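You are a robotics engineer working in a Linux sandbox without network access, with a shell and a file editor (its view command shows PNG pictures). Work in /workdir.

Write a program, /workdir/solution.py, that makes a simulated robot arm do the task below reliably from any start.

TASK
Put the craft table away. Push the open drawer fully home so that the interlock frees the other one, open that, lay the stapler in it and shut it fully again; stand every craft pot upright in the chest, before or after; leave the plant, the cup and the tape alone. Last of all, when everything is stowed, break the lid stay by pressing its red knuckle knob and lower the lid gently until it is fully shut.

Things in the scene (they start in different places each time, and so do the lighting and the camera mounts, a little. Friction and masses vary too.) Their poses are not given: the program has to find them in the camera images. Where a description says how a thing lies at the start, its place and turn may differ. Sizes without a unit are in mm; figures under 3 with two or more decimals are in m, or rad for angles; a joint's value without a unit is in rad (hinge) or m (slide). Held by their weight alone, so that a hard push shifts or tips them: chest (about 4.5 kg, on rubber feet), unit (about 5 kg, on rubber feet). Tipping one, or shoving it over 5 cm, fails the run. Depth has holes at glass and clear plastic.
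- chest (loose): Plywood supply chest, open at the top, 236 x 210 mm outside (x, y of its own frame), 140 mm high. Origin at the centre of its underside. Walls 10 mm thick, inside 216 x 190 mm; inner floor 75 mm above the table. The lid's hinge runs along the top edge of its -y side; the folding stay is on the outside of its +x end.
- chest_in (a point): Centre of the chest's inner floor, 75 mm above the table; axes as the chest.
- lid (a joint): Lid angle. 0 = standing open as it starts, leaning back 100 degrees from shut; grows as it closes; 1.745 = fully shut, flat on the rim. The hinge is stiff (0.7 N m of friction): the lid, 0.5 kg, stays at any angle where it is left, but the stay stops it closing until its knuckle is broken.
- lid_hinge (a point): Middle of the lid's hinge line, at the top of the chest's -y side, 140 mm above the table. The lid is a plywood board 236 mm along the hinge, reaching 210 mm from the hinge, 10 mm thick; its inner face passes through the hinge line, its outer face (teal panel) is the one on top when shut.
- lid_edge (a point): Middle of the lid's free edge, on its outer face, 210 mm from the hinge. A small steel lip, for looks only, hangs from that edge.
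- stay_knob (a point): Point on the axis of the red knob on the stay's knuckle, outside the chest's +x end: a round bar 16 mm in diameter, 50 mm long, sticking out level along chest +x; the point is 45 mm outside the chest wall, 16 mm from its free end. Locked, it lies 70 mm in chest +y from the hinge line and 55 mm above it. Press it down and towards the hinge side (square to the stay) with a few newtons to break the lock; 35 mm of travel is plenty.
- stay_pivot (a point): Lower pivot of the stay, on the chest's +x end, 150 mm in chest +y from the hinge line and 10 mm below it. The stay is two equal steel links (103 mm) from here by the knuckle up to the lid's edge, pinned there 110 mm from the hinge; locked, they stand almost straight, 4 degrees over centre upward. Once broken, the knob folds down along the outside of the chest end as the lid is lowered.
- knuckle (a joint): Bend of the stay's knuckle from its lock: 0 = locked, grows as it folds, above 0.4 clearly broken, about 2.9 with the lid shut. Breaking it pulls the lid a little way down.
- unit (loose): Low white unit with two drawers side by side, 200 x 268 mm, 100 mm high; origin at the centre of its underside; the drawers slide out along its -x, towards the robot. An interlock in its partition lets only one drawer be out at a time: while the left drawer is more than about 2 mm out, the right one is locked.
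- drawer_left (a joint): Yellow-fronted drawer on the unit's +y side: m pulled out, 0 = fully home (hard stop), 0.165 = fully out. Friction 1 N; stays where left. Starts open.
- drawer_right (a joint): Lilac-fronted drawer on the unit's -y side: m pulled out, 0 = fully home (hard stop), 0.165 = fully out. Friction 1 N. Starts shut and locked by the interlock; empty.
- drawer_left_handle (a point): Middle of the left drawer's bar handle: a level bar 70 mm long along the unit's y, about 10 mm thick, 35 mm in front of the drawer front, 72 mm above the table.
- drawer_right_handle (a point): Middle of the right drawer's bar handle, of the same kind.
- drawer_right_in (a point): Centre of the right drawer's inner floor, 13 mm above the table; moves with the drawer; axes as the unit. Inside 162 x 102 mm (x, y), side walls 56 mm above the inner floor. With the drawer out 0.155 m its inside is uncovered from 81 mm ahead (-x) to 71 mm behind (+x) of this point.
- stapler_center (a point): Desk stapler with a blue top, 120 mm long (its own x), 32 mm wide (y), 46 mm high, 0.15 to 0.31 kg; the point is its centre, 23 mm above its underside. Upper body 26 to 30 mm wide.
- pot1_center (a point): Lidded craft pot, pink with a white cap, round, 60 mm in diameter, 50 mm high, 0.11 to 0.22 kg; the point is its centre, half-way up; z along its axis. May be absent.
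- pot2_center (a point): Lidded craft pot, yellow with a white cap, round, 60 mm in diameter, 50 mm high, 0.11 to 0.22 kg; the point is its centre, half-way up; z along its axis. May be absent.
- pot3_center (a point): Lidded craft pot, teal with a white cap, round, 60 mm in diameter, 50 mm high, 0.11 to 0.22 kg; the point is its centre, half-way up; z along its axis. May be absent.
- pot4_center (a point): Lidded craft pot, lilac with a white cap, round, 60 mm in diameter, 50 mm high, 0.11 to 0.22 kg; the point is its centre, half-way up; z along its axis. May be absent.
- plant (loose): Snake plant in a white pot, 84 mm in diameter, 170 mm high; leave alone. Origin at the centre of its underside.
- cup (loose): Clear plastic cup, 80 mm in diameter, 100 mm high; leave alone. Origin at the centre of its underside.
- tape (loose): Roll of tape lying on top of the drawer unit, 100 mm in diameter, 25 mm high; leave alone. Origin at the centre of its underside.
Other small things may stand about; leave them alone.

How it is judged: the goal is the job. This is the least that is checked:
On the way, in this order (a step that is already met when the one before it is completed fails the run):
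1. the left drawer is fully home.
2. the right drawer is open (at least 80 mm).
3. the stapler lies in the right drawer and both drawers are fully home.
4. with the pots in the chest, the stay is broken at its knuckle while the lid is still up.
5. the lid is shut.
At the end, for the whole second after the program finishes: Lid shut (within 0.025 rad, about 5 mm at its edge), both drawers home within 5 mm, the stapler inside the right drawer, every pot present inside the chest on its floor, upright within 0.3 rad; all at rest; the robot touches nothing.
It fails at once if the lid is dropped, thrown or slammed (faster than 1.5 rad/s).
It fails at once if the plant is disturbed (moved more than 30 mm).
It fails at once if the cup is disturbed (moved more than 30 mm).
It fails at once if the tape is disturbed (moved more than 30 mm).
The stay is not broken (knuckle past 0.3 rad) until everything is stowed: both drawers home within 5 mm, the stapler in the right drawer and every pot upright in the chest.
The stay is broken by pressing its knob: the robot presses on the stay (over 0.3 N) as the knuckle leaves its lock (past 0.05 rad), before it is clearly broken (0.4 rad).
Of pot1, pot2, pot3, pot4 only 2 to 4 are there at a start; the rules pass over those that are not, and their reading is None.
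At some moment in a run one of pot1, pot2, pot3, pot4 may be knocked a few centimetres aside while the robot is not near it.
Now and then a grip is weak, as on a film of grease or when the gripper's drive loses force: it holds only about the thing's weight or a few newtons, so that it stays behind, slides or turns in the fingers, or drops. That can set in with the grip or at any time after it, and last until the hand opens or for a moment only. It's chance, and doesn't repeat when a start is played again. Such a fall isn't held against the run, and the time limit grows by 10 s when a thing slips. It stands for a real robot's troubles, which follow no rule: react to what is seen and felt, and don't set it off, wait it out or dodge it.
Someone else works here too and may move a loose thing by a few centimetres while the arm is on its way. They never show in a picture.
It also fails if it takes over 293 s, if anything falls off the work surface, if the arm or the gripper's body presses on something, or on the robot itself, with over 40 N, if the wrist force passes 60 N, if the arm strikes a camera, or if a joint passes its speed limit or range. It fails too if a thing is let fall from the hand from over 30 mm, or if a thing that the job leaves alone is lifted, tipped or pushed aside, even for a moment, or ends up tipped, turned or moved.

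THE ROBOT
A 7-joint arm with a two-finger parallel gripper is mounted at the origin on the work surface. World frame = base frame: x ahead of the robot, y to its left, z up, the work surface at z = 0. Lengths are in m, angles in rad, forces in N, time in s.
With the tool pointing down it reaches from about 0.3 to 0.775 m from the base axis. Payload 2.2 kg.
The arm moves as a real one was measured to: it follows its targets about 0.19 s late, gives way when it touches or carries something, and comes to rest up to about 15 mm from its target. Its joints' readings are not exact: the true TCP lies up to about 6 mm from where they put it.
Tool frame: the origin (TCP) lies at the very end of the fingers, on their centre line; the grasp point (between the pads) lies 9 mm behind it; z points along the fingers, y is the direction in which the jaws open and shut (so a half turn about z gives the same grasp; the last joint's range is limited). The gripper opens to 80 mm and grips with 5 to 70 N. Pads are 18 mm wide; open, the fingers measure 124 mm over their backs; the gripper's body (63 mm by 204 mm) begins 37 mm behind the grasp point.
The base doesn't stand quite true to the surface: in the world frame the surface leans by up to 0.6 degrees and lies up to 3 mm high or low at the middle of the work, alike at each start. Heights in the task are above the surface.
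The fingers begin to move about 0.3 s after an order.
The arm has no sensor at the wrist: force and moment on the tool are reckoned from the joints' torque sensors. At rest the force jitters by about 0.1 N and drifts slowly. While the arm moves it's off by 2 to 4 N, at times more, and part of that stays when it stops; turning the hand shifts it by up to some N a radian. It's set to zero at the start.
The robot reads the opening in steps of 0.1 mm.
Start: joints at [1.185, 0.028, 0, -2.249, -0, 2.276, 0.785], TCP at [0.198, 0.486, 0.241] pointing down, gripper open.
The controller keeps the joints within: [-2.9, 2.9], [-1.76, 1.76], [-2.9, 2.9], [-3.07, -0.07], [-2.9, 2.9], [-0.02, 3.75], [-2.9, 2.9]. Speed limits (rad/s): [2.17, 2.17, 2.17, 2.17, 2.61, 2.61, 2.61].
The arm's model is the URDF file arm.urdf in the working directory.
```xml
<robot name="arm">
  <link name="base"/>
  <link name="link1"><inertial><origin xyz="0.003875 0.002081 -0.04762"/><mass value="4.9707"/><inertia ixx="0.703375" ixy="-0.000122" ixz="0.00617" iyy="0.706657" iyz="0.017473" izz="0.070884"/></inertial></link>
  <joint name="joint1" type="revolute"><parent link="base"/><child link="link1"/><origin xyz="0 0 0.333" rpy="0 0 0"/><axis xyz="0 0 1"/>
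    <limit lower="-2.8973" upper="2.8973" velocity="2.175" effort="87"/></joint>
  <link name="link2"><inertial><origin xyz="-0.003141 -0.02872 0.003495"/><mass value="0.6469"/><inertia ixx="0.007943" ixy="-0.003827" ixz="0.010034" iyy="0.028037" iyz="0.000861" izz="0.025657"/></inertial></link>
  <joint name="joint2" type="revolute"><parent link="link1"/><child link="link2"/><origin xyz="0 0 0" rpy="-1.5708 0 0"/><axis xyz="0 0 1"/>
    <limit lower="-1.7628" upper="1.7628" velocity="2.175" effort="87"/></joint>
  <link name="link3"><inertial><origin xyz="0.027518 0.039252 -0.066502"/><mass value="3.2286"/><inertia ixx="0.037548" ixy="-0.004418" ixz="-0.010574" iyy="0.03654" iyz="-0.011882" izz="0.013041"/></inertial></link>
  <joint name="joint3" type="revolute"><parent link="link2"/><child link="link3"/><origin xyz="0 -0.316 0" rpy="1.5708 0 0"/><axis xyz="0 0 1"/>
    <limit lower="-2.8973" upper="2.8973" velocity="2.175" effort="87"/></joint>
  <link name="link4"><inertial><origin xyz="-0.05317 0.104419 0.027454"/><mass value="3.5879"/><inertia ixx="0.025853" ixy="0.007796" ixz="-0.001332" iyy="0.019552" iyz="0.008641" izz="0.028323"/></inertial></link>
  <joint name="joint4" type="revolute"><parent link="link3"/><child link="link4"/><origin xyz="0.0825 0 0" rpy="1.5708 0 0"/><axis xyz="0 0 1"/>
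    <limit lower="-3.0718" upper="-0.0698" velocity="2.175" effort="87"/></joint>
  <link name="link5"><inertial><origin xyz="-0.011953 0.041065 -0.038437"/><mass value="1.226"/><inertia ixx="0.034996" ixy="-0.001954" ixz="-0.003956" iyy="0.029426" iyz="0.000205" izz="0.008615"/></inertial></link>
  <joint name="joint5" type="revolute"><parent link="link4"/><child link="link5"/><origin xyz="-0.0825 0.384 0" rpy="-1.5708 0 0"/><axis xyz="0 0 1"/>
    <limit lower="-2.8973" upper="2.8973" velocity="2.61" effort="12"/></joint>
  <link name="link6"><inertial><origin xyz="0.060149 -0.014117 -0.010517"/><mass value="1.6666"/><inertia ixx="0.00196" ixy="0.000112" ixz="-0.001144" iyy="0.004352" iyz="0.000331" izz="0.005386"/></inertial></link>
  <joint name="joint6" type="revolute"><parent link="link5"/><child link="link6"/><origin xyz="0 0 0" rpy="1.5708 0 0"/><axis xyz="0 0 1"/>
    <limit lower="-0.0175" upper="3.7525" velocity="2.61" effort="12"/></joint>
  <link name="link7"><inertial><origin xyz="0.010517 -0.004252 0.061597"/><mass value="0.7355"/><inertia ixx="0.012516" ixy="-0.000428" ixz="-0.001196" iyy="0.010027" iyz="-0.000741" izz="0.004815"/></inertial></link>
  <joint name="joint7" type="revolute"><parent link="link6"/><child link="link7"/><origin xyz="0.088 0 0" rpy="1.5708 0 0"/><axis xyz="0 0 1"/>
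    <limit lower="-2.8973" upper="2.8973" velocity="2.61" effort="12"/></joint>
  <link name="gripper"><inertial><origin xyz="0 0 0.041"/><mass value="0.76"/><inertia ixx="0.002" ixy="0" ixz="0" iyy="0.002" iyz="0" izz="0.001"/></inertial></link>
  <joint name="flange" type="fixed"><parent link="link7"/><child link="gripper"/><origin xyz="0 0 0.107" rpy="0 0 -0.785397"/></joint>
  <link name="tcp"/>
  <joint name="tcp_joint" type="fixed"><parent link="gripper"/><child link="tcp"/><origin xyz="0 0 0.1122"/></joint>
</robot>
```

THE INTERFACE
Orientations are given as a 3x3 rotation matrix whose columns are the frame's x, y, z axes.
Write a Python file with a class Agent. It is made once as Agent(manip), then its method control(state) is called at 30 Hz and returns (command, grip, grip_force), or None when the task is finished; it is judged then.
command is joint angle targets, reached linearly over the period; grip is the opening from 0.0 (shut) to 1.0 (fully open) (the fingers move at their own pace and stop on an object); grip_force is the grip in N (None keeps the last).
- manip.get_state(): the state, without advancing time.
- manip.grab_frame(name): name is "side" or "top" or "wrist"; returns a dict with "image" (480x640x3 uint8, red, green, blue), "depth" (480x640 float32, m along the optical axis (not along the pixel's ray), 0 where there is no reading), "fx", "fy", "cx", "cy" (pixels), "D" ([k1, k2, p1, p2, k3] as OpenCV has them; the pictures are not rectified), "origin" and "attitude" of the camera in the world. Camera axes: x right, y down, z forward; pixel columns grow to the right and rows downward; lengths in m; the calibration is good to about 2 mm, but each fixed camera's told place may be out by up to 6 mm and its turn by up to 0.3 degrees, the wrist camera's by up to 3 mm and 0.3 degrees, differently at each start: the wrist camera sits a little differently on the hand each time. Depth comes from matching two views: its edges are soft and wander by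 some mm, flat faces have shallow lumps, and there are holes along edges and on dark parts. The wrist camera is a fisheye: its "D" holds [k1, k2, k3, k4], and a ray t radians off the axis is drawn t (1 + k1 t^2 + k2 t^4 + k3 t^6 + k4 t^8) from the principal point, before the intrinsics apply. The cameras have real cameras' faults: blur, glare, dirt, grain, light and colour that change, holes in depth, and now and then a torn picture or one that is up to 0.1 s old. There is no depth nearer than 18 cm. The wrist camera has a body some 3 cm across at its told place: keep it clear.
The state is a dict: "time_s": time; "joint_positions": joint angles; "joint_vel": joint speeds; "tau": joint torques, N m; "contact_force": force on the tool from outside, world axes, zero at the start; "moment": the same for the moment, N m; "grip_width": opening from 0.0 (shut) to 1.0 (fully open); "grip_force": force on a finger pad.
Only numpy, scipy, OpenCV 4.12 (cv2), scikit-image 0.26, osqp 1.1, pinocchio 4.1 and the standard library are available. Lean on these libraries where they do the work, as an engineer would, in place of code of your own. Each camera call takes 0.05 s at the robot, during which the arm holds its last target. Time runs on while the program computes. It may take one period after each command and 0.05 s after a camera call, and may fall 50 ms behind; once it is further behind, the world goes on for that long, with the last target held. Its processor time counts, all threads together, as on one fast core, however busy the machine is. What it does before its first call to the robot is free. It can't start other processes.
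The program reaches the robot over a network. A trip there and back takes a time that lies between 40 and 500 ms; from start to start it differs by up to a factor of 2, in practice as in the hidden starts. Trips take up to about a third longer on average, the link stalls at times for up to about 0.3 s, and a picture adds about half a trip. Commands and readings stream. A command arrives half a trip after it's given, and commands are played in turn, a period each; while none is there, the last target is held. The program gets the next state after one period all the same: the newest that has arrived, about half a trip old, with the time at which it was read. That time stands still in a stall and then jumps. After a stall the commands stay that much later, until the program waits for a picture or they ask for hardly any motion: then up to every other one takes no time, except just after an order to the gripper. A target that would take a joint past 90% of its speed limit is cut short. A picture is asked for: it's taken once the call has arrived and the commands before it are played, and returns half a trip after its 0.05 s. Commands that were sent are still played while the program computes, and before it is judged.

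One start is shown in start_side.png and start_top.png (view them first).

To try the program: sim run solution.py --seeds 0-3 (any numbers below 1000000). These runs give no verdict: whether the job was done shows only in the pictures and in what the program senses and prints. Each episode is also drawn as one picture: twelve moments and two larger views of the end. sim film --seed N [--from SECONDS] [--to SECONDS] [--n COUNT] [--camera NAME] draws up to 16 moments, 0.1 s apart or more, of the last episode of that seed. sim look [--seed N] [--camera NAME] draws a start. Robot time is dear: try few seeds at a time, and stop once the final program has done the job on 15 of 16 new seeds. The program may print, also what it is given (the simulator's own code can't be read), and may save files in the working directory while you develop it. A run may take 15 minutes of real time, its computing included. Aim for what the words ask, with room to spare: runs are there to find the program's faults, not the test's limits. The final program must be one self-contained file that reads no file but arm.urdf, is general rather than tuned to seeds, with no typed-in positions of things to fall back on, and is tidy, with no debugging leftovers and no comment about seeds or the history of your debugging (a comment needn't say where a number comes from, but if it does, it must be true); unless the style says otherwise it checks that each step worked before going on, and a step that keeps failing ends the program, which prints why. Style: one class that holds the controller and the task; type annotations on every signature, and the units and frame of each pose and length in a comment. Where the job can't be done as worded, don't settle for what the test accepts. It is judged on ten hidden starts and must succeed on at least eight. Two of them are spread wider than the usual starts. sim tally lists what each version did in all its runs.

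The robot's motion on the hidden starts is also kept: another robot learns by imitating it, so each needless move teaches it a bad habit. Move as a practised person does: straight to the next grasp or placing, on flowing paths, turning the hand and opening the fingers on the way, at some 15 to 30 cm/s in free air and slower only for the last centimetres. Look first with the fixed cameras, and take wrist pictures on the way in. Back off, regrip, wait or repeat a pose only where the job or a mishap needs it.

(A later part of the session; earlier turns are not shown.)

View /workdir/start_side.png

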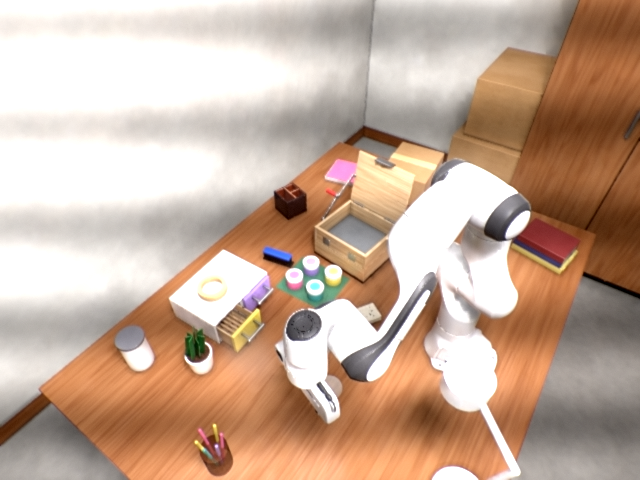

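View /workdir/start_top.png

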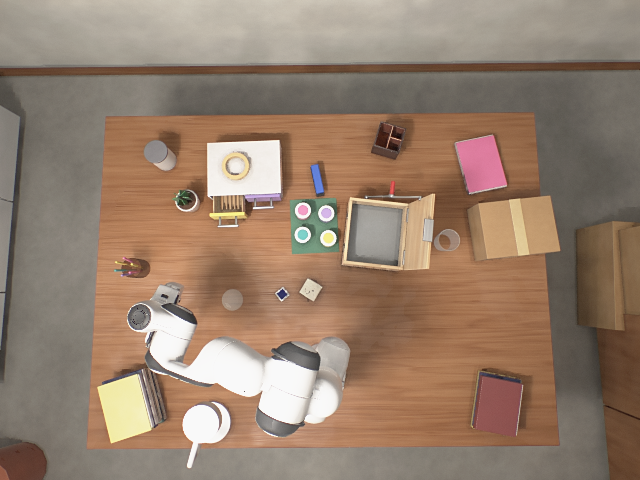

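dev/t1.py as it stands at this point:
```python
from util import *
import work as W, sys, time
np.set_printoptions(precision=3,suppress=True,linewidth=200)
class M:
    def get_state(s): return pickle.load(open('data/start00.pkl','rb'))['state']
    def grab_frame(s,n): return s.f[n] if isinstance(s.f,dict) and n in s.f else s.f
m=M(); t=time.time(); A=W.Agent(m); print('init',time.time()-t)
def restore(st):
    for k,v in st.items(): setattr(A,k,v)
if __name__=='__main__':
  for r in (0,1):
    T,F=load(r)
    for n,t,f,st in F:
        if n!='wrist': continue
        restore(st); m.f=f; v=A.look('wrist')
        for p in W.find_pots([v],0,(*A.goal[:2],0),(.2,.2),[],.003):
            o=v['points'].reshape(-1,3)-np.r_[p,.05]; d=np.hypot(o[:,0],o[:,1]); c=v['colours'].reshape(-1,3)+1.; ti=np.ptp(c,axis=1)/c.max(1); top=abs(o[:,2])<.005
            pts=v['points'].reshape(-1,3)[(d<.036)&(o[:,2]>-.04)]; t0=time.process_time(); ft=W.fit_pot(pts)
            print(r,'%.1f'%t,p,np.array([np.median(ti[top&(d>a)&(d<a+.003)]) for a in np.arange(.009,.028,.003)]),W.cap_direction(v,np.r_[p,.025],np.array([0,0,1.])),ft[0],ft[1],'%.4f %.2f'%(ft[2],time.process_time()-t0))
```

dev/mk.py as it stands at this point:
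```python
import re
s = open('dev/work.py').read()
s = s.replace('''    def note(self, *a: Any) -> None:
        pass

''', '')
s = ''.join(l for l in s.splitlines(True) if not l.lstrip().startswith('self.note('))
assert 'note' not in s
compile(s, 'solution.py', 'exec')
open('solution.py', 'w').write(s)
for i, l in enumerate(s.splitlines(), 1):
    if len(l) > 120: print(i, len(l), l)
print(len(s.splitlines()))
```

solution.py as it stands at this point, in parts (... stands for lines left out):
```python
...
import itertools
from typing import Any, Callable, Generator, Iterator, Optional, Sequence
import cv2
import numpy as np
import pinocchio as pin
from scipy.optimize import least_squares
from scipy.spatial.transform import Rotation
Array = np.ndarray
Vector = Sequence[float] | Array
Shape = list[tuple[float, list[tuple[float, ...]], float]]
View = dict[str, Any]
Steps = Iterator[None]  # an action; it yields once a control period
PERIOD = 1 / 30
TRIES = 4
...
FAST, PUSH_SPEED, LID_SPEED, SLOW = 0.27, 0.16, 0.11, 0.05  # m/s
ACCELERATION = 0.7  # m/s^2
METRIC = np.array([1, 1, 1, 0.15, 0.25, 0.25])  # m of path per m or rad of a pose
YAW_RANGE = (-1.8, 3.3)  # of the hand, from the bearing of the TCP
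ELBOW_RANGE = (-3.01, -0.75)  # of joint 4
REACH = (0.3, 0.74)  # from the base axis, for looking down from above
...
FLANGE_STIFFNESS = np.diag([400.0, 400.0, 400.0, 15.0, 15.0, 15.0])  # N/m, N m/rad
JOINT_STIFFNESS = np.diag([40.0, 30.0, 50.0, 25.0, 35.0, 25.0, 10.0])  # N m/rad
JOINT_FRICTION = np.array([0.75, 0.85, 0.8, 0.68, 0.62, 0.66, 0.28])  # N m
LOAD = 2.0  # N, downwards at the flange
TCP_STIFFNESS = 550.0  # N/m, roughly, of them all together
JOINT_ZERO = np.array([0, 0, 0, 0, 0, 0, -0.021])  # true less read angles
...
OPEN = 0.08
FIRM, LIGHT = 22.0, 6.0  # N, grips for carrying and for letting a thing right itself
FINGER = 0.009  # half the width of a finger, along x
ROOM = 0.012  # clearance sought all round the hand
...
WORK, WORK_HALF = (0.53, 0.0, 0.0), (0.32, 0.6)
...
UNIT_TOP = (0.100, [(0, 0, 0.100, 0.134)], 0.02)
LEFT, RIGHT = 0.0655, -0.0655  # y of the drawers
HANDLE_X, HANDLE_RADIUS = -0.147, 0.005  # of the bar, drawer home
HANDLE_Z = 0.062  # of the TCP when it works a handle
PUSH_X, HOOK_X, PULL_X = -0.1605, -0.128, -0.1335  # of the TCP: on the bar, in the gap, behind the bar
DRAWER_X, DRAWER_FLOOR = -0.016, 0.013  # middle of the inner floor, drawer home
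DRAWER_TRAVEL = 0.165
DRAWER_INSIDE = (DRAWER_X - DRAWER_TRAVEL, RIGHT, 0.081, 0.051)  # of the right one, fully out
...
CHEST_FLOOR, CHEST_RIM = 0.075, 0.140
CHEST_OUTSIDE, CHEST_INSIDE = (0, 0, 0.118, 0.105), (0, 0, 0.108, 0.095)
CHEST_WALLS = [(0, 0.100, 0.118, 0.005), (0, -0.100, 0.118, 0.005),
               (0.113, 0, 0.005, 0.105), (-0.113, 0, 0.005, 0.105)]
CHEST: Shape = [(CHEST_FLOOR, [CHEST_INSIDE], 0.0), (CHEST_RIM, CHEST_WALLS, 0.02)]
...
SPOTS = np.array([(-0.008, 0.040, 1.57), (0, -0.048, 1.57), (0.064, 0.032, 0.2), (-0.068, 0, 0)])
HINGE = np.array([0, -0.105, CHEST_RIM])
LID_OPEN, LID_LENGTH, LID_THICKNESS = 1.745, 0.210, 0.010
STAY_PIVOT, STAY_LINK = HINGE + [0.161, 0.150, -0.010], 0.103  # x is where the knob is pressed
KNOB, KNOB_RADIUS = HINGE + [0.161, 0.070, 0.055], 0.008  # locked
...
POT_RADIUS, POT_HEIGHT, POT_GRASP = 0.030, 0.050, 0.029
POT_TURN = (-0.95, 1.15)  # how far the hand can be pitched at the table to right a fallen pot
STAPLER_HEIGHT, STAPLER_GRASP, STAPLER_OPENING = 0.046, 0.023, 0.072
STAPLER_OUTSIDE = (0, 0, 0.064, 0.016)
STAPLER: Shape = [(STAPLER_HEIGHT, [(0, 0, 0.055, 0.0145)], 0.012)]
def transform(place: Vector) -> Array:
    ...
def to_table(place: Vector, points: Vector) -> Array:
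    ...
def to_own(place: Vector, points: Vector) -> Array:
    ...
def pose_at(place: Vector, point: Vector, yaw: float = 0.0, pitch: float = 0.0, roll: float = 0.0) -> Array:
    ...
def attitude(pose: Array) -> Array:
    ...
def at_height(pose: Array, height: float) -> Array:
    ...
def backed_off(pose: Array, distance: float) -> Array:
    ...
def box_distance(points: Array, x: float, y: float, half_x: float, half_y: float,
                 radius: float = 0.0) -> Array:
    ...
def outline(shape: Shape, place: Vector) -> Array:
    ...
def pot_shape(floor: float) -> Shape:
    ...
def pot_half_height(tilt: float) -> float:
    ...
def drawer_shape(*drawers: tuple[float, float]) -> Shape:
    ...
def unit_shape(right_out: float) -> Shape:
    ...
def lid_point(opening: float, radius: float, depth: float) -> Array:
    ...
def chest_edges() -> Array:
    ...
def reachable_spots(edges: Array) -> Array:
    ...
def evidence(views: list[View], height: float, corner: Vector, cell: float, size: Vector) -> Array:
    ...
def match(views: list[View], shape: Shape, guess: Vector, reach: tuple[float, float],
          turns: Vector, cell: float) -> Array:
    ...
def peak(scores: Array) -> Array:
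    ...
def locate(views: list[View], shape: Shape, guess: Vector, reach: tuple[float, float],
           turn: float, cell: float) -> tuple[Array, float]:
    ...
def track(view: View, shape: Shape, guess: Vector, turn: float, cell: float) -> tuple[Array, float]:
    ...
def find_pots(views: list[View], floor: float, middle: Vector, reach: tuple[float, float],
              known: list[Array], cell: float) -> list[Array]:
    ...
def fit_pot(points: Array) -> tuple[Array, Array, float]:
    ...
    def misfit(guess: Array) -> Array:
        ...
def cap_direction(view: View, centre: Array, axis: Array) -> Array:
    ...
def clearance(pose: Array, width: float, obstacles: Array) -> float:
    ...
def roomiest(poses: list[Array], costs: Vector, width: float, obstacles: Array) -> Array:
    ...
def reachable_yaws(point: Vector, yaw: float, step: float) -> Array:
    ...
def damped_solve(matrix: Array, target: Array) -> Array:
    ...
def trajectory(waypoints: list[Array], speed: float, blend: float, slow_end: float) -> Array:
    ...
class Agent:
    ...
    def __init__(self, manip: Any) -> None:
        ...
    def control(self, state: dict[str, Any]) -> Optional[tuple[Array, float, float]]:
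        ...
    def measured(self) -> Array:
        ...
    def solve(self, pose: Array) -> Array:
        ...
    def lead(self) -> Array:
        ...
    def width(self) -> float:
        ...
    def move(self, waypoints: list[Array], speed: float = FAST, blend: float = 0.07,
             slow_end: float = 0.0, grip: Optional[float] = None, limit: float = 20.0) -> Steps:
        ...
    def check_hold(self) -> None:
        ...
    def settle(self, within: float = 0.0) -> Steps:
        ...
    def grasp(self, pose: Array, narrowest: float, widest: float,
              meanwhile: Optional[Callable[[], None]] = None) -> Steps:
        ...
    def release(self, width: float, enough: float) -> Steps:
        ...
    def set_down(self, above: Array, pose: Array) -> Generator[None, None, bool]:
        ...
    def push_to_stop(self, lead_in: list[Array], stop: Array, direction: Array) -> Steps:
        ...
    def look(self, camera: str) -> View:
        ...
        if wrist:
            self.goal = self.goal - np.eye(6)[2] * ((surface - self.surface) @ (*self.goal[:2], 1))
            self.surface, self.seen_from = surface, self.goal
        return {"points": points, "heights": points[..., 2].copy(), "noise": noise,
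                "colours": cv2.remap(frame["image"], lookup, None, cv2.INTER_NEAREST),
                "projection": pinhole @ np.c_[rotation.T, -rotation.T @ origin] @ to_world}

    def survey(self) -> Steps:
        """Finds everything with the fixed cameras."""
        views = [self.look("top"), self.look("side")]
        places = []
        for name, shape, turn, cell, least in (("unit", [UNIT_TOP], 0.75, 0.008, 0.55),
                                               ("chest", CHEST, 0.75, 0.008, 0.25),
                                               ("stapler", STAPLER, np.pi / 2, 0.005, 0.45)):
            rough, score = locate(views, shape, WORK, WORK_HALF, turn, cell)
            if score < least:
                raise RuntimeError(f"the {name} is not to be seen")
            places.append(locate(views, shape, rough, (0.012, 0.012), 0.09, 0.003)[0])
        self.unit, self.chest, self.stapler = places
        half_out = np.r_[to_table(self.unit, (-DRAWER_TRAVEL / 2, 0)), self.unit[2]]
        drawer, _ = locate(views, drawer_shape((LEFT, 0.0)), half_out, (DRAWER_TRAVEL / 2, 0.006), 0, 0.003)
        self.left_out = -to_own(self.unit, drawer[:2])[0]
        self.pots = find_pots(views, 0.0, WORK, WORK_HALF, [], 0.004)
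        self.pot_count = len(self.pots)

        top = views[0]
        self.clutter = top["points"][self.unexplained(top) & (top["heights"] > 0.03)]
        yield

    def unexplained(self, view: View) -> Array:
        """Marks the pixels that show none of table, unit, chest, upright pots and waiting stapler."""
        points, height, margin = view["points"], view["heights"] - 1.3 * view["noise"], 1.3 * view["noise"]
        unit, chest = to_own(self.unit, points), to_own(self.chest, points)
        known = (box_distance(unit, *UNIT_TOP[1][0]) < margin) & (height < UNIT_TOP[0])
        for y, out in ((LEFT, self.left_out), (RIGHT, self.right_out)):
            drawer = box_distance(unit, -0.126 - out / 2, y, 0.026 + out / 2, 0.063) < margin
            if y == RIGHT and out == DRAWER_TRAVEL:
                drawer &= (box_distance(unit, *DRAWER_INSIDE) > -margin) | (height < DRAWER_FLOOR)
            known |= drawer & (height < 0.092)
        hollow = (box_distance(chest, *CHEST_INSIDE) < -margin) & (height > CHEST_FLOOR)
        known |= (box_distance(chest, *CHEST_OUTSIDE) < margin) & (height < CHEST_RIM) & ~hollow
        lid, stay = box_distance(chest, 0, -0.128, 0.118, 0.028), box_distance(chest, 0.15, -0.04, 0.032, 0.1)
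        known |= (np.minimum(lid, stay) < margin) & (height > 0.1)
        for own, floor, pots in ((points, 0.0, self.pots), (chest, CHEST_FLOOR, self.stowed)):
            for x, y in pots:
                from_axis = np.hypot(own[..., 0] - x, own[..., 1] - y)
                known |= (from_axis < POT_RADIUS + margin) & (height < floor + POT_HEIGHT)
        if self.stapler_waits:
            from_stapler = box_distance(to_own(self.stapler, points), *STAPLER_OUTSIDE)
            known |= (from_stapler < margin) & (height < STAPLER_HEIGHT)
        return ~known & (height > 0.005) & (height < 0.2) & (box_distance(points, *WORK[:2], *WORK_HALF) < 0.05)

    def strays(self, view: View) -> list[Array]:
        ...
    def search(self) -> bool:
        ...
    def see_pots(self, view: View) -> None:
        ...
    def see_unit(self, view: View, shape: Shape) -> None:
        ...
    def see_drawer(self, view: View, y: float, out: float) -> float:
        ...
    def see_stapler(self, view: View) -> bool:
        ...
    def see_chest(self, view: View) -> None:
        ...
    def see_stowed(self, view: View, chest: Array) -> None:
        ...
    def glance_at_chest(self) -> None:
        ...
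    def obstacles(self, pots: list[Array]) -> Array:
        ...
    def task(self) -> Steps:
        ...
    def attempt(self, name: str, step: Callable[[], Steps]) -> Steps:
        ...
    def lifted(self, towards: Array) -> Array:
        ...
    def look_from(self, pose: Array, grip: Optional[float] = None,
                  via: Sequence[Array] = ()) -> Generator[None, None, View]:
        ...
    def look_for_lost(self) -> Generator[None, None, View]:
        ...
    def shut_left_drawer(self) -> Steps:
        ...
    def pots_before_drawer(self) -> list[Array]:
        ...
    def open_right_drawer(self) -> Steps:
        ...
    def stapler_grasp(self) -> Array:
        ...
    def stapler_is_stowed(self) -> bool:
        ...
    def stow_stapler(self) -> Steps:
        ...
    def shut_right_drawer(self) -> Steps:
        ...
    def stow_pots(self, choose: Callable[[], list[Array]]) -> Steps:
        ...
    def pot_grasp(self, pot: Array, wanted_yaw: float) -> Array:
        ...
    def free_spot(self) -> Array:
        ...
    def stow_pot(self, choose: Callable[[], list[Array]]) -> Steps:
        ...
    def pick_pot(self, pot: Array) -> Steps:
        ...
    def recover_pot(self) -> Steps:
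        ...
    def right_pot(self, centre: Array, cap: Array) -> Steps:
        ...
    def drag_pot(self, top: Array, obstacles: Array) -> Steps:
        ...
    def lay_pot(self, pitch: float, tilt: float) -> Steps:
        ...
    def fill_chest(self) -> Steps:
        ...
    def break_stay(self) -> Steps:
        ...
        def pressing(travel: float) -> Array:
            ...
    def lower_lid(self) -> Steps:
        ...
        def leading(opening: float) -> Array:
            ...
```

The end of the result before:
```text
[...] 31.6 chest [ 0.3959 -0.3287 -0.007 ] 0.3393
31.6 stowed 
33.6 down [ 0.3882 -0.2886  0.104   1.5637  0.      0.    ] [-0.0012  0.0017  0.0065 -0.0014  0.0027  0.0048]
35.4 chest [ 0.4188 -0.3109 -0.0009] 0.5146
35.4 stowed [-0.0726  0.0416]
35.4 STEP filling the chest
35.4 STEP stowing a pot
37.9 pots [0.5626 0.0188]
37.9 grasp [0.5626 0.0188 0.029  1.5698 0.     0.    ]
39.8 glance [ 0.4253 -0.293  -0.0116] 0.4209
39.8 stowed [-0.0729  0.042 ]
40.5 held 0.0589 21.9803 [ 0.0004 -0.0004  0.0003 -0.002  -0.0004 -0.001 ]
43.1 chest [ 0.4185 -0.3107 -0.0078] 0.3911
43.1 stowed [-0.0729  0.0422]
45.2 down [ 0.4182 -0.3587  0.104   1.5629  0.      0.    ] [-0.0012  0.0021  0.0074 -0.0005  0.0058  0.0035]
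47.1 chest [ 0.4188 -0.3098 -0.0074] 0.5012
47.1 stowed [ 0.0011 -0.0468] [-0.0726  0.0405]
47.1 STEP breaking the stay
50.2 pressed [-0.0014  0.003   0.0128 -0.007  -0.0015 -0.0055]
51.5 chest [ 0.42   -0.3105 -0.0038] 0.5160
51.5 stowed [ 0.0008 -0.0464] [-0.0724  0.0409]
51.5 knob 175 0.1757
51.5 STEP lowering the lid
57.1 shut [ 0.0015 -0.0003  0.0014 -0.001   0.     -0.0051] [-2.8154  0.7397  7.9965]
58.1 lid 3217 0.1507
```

```bash
cd /workdir && cat > dev/t10.py <<'EOF'
import sys; sys.path.insert(0,'dev')
from t1 import *
import cv2
T,F=load(24)
vs=[];tiles=[]
for n,t,f,st in F[:2]:
    m.f=f; v=A.look(n); vs.append(v)
    u=v['projection']@[0.56,0.03,0.05,1]; u=(u[:2]/u[2]).astype(int)
    sl=np.s_[u[1]-30:u[1]+30,u[0]-30:u[0]+30]
    h=cv2.applyColorMap(np.nan_to_num(np.clip((v['heights'][sl]+.02)/.1*255,1,255)).astype(np.uint8),cv2.COLORMAP_JET); h[np.isnan(v['heights'][sl])]=0
    tiles+= [v['colours'][sl][...,::-1],h]
cv2.imwrite('pics/m.png',cv2.resize(np.hstack(tiles),None,fx=5,fy=5,interpolation=0))
def peaks(vs,k=6):
    sc=W.match(vs,W.pot_shape(0),W.WORK,W.WORK_HALF,[0.],.004)[0]; c=(np.array(sc.shape[::-1])-1)/2; out=[]
    for _ in range(k):
        o=W.peak(sc)[::-1]; out.append('%.2f(%.2f,%.2f)'%(sc.max(),*W.to_table(W.WORK,o*.004))); cv2.circle(sc,np.rint(c+o).astype(int).tolist(),11,-1,-1)
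    return ' '.join(out)
print('both',peaks(vs)); print('top',peaks(vs[:1])); print('side',peaks(vs[1:]))
for r in range(25):
    T,F=load(r); vs=[]
    for n,t,f,st in F[:2]:
        m.f=f; A.lenses={}; vs.append(A.look(n))
    print(r,peaks(vs))
for r in range(12):
    d=pickle.load(open('data/start%02d.pkl'%r,'rb')); m.f=d; A.lenses={}
    try: print('s',r,peaks([A.look('top'),A.look('side')]))
    except Exception as e: print(e, d.keys()); break
EOF
python3 dev/t10.py
```

View /workdir/pics/m.png

```text
init 5.131083011627197
both 0.76(0.45,0.11) 0.57(0.55,0.03) 0.40(0.70,0.07) 0.40(0.65,0.05) 0.39(0.80,-0.22) 0.38(0.48,-0.23)
top 0.94(0.45,0.11) 0.86(0.57,0.03) 0.46(0.71,0.07) 0.40(0.66,0.06) 0.34(0.76,0.59) 0.33(0.58,0.50)
side 0.71(0.55,0.02) 0.67(0.44,0.10) 0.47(0.70,0.07) 0.45(0.64,0.05) 0.44(0.80,-0.22) 0.39(0.48,-0.23)
0 0.84(0.43,0.09) 0.83(0.44,0.00) 0.48(0.68,0.06) 0.45(0.64,0.03) 0.41(0.34,-0.13) 0.41(0.79,-0.22)
1 0.85(0.50,0.16) 0.79(0.58,0.06) 0.79(0.50,0.06) 0.41(0.80,-0.21) 0.38(0.73,0.09) 0.37(0.78,-0.28)
2 0.90(0.54,0.02) 0.82(0.45,0.02) 0.81(0.55,-0.06) 0.80(0.45,-0.07) 0.49(0.65,-0.04) 0.40(0.41,0.44)
3 0.83(0.57,-0.09) 0.78(0.59,-0.00) 0.49(0.69,-0.06) 0.44(0.74,-0.05) 0.38(0.79,-0.22) 0.38(0.42,0.38)
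4 0.80(0.57,0.03) 0.71(0.49,0.13) 0.67(0.48,0.04) 0.43(0.74,0.06) 0.40(0.68,0.06) 0.38(0.79,-0.25)
5 0.93(0.54,0.00) 0.85(0.42,-0.06) 0.85(0.43,0.01) 0.81(0.52,-0.09) 0.40(0.66,-0.10) 0.38(0.62,-0.07)
6 0.92(0.40,0.12) 0.89(0.48,0.12) 0.87(0.49,0.03) 0.44(0.59,0.07) 0.38(0.79,-0.28) 0.34(0.44,0.47)
7 0.87(0.44,-0.00) 0.81(0.52,-0.13) 0.43(0.65,-0.16) 0.42(0.61,-0.13) 0.35(0.58,0.51) 0.35(0.48,-0.22)
8 0.81(0.44,-0.00) 0.79(0.54,-0.00) 0.78(0.45,0.09) 0.74(0.56,0.09) 0.40(0.69,-0.00) 0.37(0.80,-0.21)
9 0.82(0.57,0.14) 0.70(0.48,0.02) 0.46(0.67,0.11) 0.46(0.72,0.13) 0.37(0.50,0.48) 0.34(0.56,0.38)
10 0.89(0.54,0.00) 0.82(0.42,-0.07) 0.82(0.52,-0.09) 0.81(0.43,0.01) 0.44(0.63,-0.08) 0.39(0.79,-0.22)
11 0.85(0.45,0.02) 0.84(0.54,0.02) 0.83(0.45,-0.07) 0.82(0.55,-0.06) 0.43(0.70,-0.04) 0.43(0.65,-0.04)
12 0.80(0.57,0.03) 0.73(0.49,0.13) 0.71(0.48,0.03) 0.41(0.68,0.06) 0.38(0.73,0.06) 0.37(0.79,-0.25)
13 0.84(0.57,-0.09) 0.81(0.59,-0.01) 0.49(0.69,-0.06) 0.44(0.73,-0.05) 0.39(0.42,0.38) 0.39(0.78,-0.26)
14 0.89(0.54,0.00) 0.82(0.42,-0.07) 0.82(0.52,-0.09) 0.81(0.43,0.01) 0.44(0.63,-0.08) 0.39(0.79,-0.22)
15 0.79(0.57,0.03) 0.75(0.49,0.13) 0.70(0.48,0.03) 0.41(0.73,0.06) 0.38(0.68,0.06) 0.33(0.51,0.44)
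16 0.81(0.59,-0.01) 0.80(0.57,-0.09) 0.47(0.69,-0.06) 0.45(0.73,-0.05) 0.39(0.53,0.27) 0.38(0.42,0.38)
17 0.85(0.45,0.02) 0.84(0.54,0.02) 0.83(0.45,-0.07) 0.82(0.55,-0.06) 0.43(0.70,-0.04) 0.43(0.65,-0.04)
18 0.81(0.44,-0.00) 0.79(0.54,-0.00) 0.78(0.45,0.09) 0.74(0.56,0.09) 0.40(0.69,-0.00) 0.37(0.80,-0.21)
19 0.82(0.57,0.14) 0.76(0.48,0.02) 0.52(0.67,0.11) 0.41(0.72,0.13) 0.38(0.51,0.48) 0.36(0.56,0.38)
20 0.86(0.44,-0.00) 0.75(0.52,-0.13) 0.44(0.61,-0.13) 0.43(0.65,-0.16) 0.37(0.48,-0.22) 0.33(0.58,0.51)
21 0.92(0.40,0.12) 0.89(0.48,0.12) 0.81(0.48,0.03) 0.45(0.59,0.07) 0.35(0.63,0.05) 0.35(0.44,0.47)
22 0.91(0.50,0.16) 0.78(0.58,0.06) 0.77(0.50,0.06) 0.40(0.69,0.10) 0.39(0.80,-0.21) 0.36(0.78,-0.27)
23 0.86(0.43,0.09) 0.86(0.44,0.00) 0.45(0.68,0.06) 0.44(0.34,-0.13) 0.44(0.64,0.03) 0.39(0.64,0.59)
24 0.76(0.45,0.11) 0.57(0.55,0.03) 0.40(0.70,0.07) 0.40(0.65,0.05) 0.39(0.80,-0.22) 0.38(0.48,-0.23)
'fx' dict_keys(['state', ('top', 0), ('side', 0), ('wrist', 0), ('top', 1), ('side', 1), ('wrist', 1), ('top', 2), ('side', 2), ('wrist', 2)])
```

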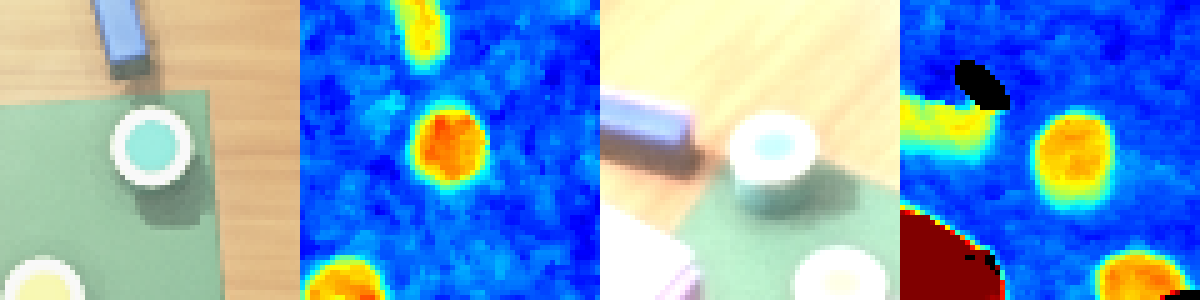

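```bash
cd /workdir && cat > dev/t11.py <<'EOF'
import sys; sys.path.insert(0,'dev')
from t1 import *
import cv2
def peaks(vs,k=6):
    sc=W.match(vs,W.pot_shape(0),W.WORK,W.WORK_HALF,[0.],.004)[0]; c=(np.array(sc.shape[::-1])-1)/2; out=[]
    for _ in range(k):
        o=W.peak(sc)[::-1]; out.append('%.2f'%sc.max()); cv2.circle(sc,np.rint(c+o).astype(int).tolist(),11,-1,-1)
    return ' '.join(out)
sets=[]
for r in list(range(10))+[22,23,24]:
    T,F=load(r); sets.append({n:f for n,t,f,st in F[:2]})
for r in range(12):
    d=pickle.load(open('data/start%02d.pkl'%r,'rb'))
    for k in (0,1): sets.append({n:d[n,k] for n in ('top','side')})
for i,d in enumerate(sets):
    m.f=d; A.lenses={}; vs=[A.look('top'),A.look('side')]
    o=[]
    for shape,turn,cell in (([W.UNIT_TOP],.75,.008),(W.CHEST,.75,.008),(W.STAPLER,np.pi/2,.005)):
        o.append('%.2f/%.2f'%tuple(W.locate(v,shape,W.WORK,W.WORK_HALF,turn,cell)[1] for v in (vs,vs[:1])))
    print(i,'top',peaks(vs[:1]),'| both',peaks(vs),'|',*o)
EOF
python3 dev/t11.py; cat dev/drop.py dev/dbg.py
```

```text
init 8.11086106300354
0 top 0.88 0.86 0.46 0.45 0.31 0.30 | both 0.84 0.83 0.48 0.45 0.41 0.41 | 0.85/0.86 0.46/0.42 0.82/0.91
1 top 0.91 0.89 0.83 0.40 0.33 0.32 | both 0.85 0.79 0.79 0.41 0.38 0.37 | 0.76/0.78 0.41/0.38 0.84/0.89
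2 top 0.91 0.86 0.85 0.82 0.42 0.34 | both 0.90 0.82 0.81 0.80 0.49 0.40 | 0.79/0.80 0.48/0.47 0.77/0.90
3 top 0.86 0.86 0.44 0.40 0.32 0.29 | both 0.83 0.78 0.49 0.44 0.38 0.38 | 0.77/0.81 0.45/0.43 0.75/0.85
4 top 0.88 0.87 0.87 0.42 0.40 0.33 | both 0.80 0.71 0.67 0.43 0.40 0.38 | 0.81/0.82 0.40/0.43 0.66/0.91
5 top 0.90 0.82 0.81 0.79 0.39 0.35 | both 0.93 0.85 0.85 0.81 0.40 0.38 | 0.80/0.75 0.45/0.42 0.86/0.88
6 top 0.92 0.89 0.89 0.46 0.36 0.31 | both 0.92 0.89 0.87 0.44 0.38 0.34 | 0.78/0.84 0.46/0.44 0.87/0.87
7 top 0.88 0.81 0.44 0.44 0.32 0.31 | both 0.87 0.81 0.43 0.42 0.35 0.35 | 0.84/0.85 0.37/0.36 0.91/0.91
8 top 0.90 0.89 0.84 0.54 0.45 0.43 | both 0.81 0.79 0.78 0.74 0.40 0.37 | 0.74/0.77 0.44/0.43 0.85/0.92
9 top 0.92 0.88 0.46 0.39 0.31 0.30 | both 0.82 0.70 0.46 0.46 0.37 0.34 | 0.78/0.82 0.50/0.51 0.75/0.89
10 top 0.91 0.89 0.83 0.40 0.33 0.32 | both 0.91 0.78 0.77 0.40 0.39 0.36 | 0.77/0.78 0.41/0.38 0.84/0.89
11 top 0.88 0.86 0.46 0.45 0.31 0.30 | both 0.86 0.86 0.45 0.44 0.44 0.39 | 0.85/0.86 0.45/0.42 0.86/0.91
12 top 0.94 0.86 0.46 0.40 0.34 0.33 | both 0.76 0.57 0.40 0.40 0.39 0.38 | 0.76/0.75 0.42/0.46 0.79/0.88
13 top 0.91 0.89 0.83 0.40 0.33 0.32 | both 0.90 0.79 0.75 0.44 0.41 0.36 | 0.76/0.78 0.41/0.38 0.84/0.89
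14 top 0.87 0.87 0.82 0.39 0.35 0.34 | both 0.87 0.78 0.77 0.37 0.36 0.34 | 0.78/0.83 0.42/0.40 0.82/0.87
15 top 0.88 0.86 0.46 0.45 0.31 0.30 | both 0.86 0.86 0.45 0.44 0.44 0.39 | 0.85/0.86 0.45/0.42 0.86/0.91
16 top 0.90 0.87 0.43 0.43 0.36 0.31 | both 0.85 0.83 0.46 0.45 0.40 0.39 | 0.83/0.84 0.41/0.40 0.83/0.93
17 top 0.91 0.86 0.85 0.82 0.42 0.34 | both 0.85 0.84 0.83 0.82 0.43 0.43 | 0.79/0.80 0.46/0.47 0.74/0.90
18 top 0.89 0.87 0.86 0.85 0.38 0.33 | both 0.84 0.84 0.82 0.81 0.42 0.37 | 0.78/0.82 0.47/0.46 0.74/0.87
19 top 0.88 0.87 0.87 0.42 0.40 0.33 | both 0.78 0.74 0.69 0.37 0.35 0.34 | 0.80/0.82 0.40/0.43 0.60/0.91
20 top 0.91 0.85 0.85 0.44 0.41 0.37 | both 0.75 0.74 0.70 0.42 0.37 0.35 | 0.77/0.79 0.43/0.46 0.70/0.90
21 top 0.86 0.86 0.44 0.40 0.32 0.29 | both 0.81 0.80 0.47 0.45 0.39 0.38 | 0.79/0.81 0.43/0.43 0.75/0.85
22 top 0.88 0.86 0.43 0.33 0.32 0.30 | both 0.85 0.82 0.43 0.43 0.37 0.37 | 0.77/0.78 0.45/0.42 0.71/0.88
23 top 0.90 0.82 0.81 0.79 0.39 0.35 | both 0.89 0.82 0.82 0.81 0.44 0.39 | 0.80/0.75 0.45/0.42 0.84/0.88
24 top 0.84 0.81 0.78 0.78 0.44 0.36 | both 0.88 0.86 0.84 0.82 0.45 0.38 | 0.82/0.81 0.42/0.38 0.88/0.90
25 top 0.92 0.88 0.46 0.39 0.31 0.30 | both 0.82 0.76 0.52 0.41 0.38 0.36 | 0.78/0.82 0.49/0.51 0.76/0.89
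26 top 0.85 0.79 0.41 0.36 0.33 0.31 | both 0.83 0.77 0.44 0.43 0.39 0.36 | 0.78/0.83 0.48/0.49 0.78/0.89
27 top 0.92 0.89 0.89 0.46 0.36 0.31 | both 0.92 0.89 0.83 0.44 0.38 0.36 | 0.78/0.84 0.47/0.44 0.84/0.87
28 top 0.89 0.87 0.84 0.48 0.35 0.33 | both 0.89 0.85 0.84 0.48 0.40 0.37 | 0.76/0.81 0.47/0.44 0.87/0.87
29 top 0.88 0.81 0.44 0.44 0.32 0.31 | both 0.86 0.75 0.44 0.43 0.37 0.33 | 0.83/0.85 0.38/0.36 0.89/0.91
30 top 0.90 0.85 0.47 0.42 0.28 0.28 | both 0.83 0.82 0.44 0.44 0.37 0.36 | 0.82/0.85 0.39/0.41 0.90/0.86
31 top 0.90 0.89 0.84 0.54 0.45 0.43 | both 0.81 0.79 0.78 0.74 0.40 0.37 | 0.74/0.77 0.44/0.43 0.85/0.92
32 top 0.90 0.87 0.77 0.62 0.45 0.38 | both 0.77 0.76 0.72 0.70 0.42 0.36 | 0.73/0.71 0.43/0.42 0.84/0.91
33 top 0.90 0.88 0.41 0.38 0.26 0.26 | both 0.88 0.80 0.39 0.39 0.35 0.33 | 0.76/0.85 0.47/0.46 0.78/0.92
34 top 0.86 0.83 0.40 0.38 0.29 0.28 | both 0.83 0.77 0.44 0.43 0.33 0.33 | 0.80/0.87 0.43/0.42 0.79/0.88
35 top 0.88 0.54 0.48 0.46 0.35 0.34 | both 0.75 0.74 0.44 0.41 0.40 0.38 | 0.79/0.77 0.42/0.43 0.71/0.92
36 top 0.57 0.54 0.46 0.45 0.41 0.33 | both 0.76 0.72 0.44 0.42 0.39 0.39 | 0.80/0.69 0.42/0.44 0.69/0.94
import sys; sys.path.insert(0,'/workdir/dev')
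import dbg, numpy as np, os
W=dbg.solution
class Agent(dbg.Agent):
    """Stages a fall: opens the fingers briefly during a carry."""
    def task(s):
        yield from s.attempt("find", s.survey)
        s.stapler_waits=True
        s.mode=int(s.unit[0]*1e4)%4; s.n=0; s.done=False; print('mode',s.mode)
        yield from s.attempt("filling the chest", s.fill_chest)
        print('done')
    def control(s,st):
        r=super().control(st)
        if r is None or not hasattr(s,'mode'): return r
        p=W.to_own(s.chest,s.goal[:3])
        if s.held and not s.done and len(s.stowed)>=1:
            d=W.box_distance(p,*W.CHEST_OUTSIDE)
            if d<[0.05,0.035,0.02,-0.03][s.mode]: s.done=True; s.n=6; s.note('STAGE',p)
        if s.n>0:
            s.n-=1; return r[0],0.9,r[2]
        return r
import sys, os, pickle, numpy as np
sys.path.insert(0,'/workdir')
sys.path.insert(0,'/workdir/dev'); import work as solution
np.set_printoptions(precision=4,suppress=True,linewidth=220)
class Spy:
    def __init__(s,m,a): s.m=m; s.a=a
    def get_state(s): return s.m.get_state()
    def grab_frame(s,n):
        f=s.m.grab_frame(n); a=s.a
        if a.out.tell()<5e7: pickle.dump(('frame',n,a.state['time_s'],f,{k:getattr(a,k) for k in ('unit','chest','stapler','goal','surface','pots','stowed','left_out','right_out','held')}),a.out); a.out.flush()
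        return f
def fmt(x):
    if isinstance(x,(float,np.floating)): return '%.4f'%x
    if isinstance(x,list): return ' '.join(fmt(i) for i in x)
    return str(x)
class Agent(solution.Agent):
    def __init__(s,m):
        i=len([f for f in os.listdir('/workdir/data') if f.startswith('run')])
        while True:
            try: s.out=open('/workdir/data/run%03d.pkl'%i,'xb'); break
            except FileExistsError: i+=1
        pass; s.txt=open('/workdir/data/note%03d.txt'%i,'w'); print('log',i)
        super().__init__(Spy(m,s))
    def note(s,*a):
        print('%.1f'%s.state['time_s'],*[fmt(x) for x in a],file=s.txt,flush=True)
    def control(s,st):
        r=super().control(st)
        pickle.dump(('tick',st,s.joints,s.goal,s.lead()[:6]*.1,s.measured(),s.grip),s.out)
        if r is None: s.out.flush()
        return r
```

```bash
cd /workdir && cat > dev/ed10.py <<'EOF'
s = open('dev/work.py').read()
a = s.index('    def survey(self)'); b = s.index('    def unexplained(self')
s = s[:a] + '''    def survey(self) -> Steps:
        """Finds everything with the fixed cameras.

        The two disagree by enough to blur a small thing, so those are also sought in the top view alone.
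        """
        top = self.look("top")
        both = [top, self.look("side")]
        places = []
        for name, choices, shape, turn, cell, least in (("unit", [both], [UNIT_TOP], 0.75, 0.008, 0.55),
                                                        ("chest", [both], CHEST, 0.75, 0.008, 0.25),
                                                        ("stapler", [both, [top]], STAPLER, np.pi / 2, 0.005, 0.45)):
            fits = [(*locate(views, shape, WORK, WORK_HALF, turn, cell), views) for views in choices]
            rough, score, views = max(fits, key=lambda fit: fit[1])
            self.note(name, rough, score)
            if score < least:
                raise RuntimeError(f"the {name} is not to be seen")
            places.append(locate(views, shape, rough, (0.012, 0.012), 0.09, 0.003)[0])
        self.unit, self.chest, self.stapler = places
        half_out = np.r_[to_table(self.unit, (-DRAWER_TRAVEL / 2, 0)), self.unit[2]]
        drawer, _ = locate(both, drawer_shape((LEFT, 0.0)), half_out, (DRAWER_TRAVEL / 2, 0.006), 0, 0.003)
        self.left_out = -to_own(self.unit, drawer[:2])[0]
        for views in (both, [top]):
            self.pots = find_pots(views, 0.0, WORK, WORK_HALF, self.pots, 0.004)
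        self.pot_count = len(self.pots)
        self.note('survey', self.unit, self.chest, self.stapler, self.left_out, self.pots)
        self.clutter = top["points"][self.unexplained(top) & (top["heights"] > 0.03)]
        yield

''' + s[b:]
open('dev/work.py', 'w').write(s)
EOF
python3 dev/ed10.py
cat > dev/t12.py <<'EOF'
import sys; sys.path.insert(0,'dev')
from t1 import *
sets=[]
for r in list(range(10))+[22,23,24]:
    T,F=load(r); sets.append({n:f for n,t,f,st in F[:2]})
for r in range(12):
    d=pickle.load(open('data/start%02d.pkl'%r,'rb'))
    for k in (0,1,2): sets.append({n:d[n,k] for n in ('top','side')})
for i,d in enumerate(sets):
    m.f=d; A.lenses={}; A.pots=[]; t=time.process_time(); list(A.survey())
    c=A.clutter; mid=(abs(c[:,0]-.55)<.2)&(c[:,1]>-.12)&(c[:,1]<.17)
    print(i,len(A.pots),A.stapler,'%.3f'%A.left_out,mid.sum(),'%.2f'%(time.process_time()-t))
EOF
python3 dev/t12.py
cat > dev/shift.py <<'EOF'
import sys; sys.path.insert(0,'/workdir/dev')
import dbg, numpy as np
W=dbg.solution
class Agent(dbg.Agent):
    """Stages a late move of the chest: the first set-down aims at a wrong place."""
    def task(s):
        yield from s.attempt("find", s.survey)
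        import re
        s.mode=int(re.search(r'(\d+)\.txt',s.txt.name).group(1))%3; s.done=False; print('mode',s.mode)
        yield from s.attempt("filling the chest", s.fill_chest)
        print('done')
    def see_chest(s,v):
        super().see_chest(v)
        if not s.done:
            s.done=True
            s.chest=np.r_[W.to_table(s.chest,[(0,.031),(.034,0),(0,.040)][s.mode]),s.chest[2]]
EOF
```

```text
init 5.170412063598633
0 2 [0.668 0.051 0.656] 0.086 0 0.70
1 3 [ 0.715  0.095 -0.286] 0.069 2 0.36
2 4 [ 0.672 -0.05   0.089] 0.117 0 0.36
3 2 [ 0.713 -0.063  0.172] 0.111 2 0.35
4 3 [ 0.712  0.05  -0.058] 0.067 0 0.36
5 4 [ 0.648 -0.092 -0.422] 0.088 2 0.36
6 3 [ 0.609  0.057 -0.393] 0.055 0 0.37
7 2 [ 0.637 -0.147 -0.384] 0.069 21 0.38
8 4 [ 0.677  0.007 -0.709] 0.073 0 0.39
9 2 [0.698 0.112 0.313] 0.055 2 0.36
10 3 [ 0.715  0.095 -0.286] 0.070 2 0.36
11 2 [0.668 0.051 0.656] 0.086 0 0.36
12 2 [0.687 0.062 0.234] 0.018 0 0.35
13 3 [ 0.715  0.095 -0.286] 0.068 2 0.36
14 3 [ 0.715  0.094 -0.356] 0.068 2 0.35
15 3 [ 0.713  0.093 -0.286] 0.065 0 0.37
16 2 [0.668 0.051 0.656] 0.086 0 0.37
17 2 [0.666 0.05  0.673] 0.086 0 0.37
18 2 [0.669 0.048 0.692] 0.087 0 0.39
19 4 [ 0.672 -0.05   0.089] 0.117 0 0.39
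20 4 [ 0.668 -0.048  0.065] 0.118 0 0.49
21 4 [ 0.668 -0.048  0.079] 0.116 0 0.39
22 3 [ 0.712  0.05  -0.058] 0.067 0 0.38
23 3 [ 0.71   0.052 -0.067] 0.066 0 0.36
24 3 [ 0.711  0.049 -0.054] 0.066 0 0.37
25 2 [ 0.713 -0.063  0.172] 0.112 2 0.38
26 2 [ 0.713 -0.065  0.169] 0.111 6 0.40
27 2 [ 0.712 -0.065  0.175] 0.109 4 0.41
28 4 [ 0.648 -0.092 -0.422] 0.088 2 0.40
29 4 [ 0.648 -0.091 -0.465] 0.088 0 0.35
30 4 [ 0.643 -0.092 -0.431] 0.089 1 0.37
31 2 [0.698 0.112 0.313] 0.054 2 0.34
32 2 [0.693 0.111 0.319] 0.054 0 0.34
33 2 [0.696 0.112 0.287] 0.054 3 0.47
34 3 [ 0.611  0.053 -0.406] 0.056 0 0.34
35 3 [ 0.606  0.058 -0.378] 0.056 0 0.34
36 3 [ 0.611  0.052 -0.37 ] 0.057 0 0.37
37 2 [ 0.637 -0.147 -0.384] 0.069 21 0.41
38 2 [ 0.634 -0.146 -0.388] 0.067 23 0.37
39 2 [ 0.634 -0.147 -0.357] 0.069 8 0.35
40 4 [ 0.677  0.007 -0.709] 0.073 0 0.38
41 4 [ 0.679  0.007 -0.68 ] 0.074 0 0.48
42 4 [ 0.678  0.006 -0.671] 0.075 0 0.36
43 2 [ 0.684  0.06  -0.375] 0.087 2 0.37
44 2 [ 0.683  0.061 -0.355] 0.090 2 0.37
45 2 [ 0.683  0.06  -0.353] 0.090 3 0.37
46 2 [ 0.655 -0.073 -0.006] 0.053 11 0.35
47 2 [ 0.656 -0.075  0.039] 0.055 20 0.37
48 2 [ 0.656 -0.076 -0.025] 0.051 3 0.38
```

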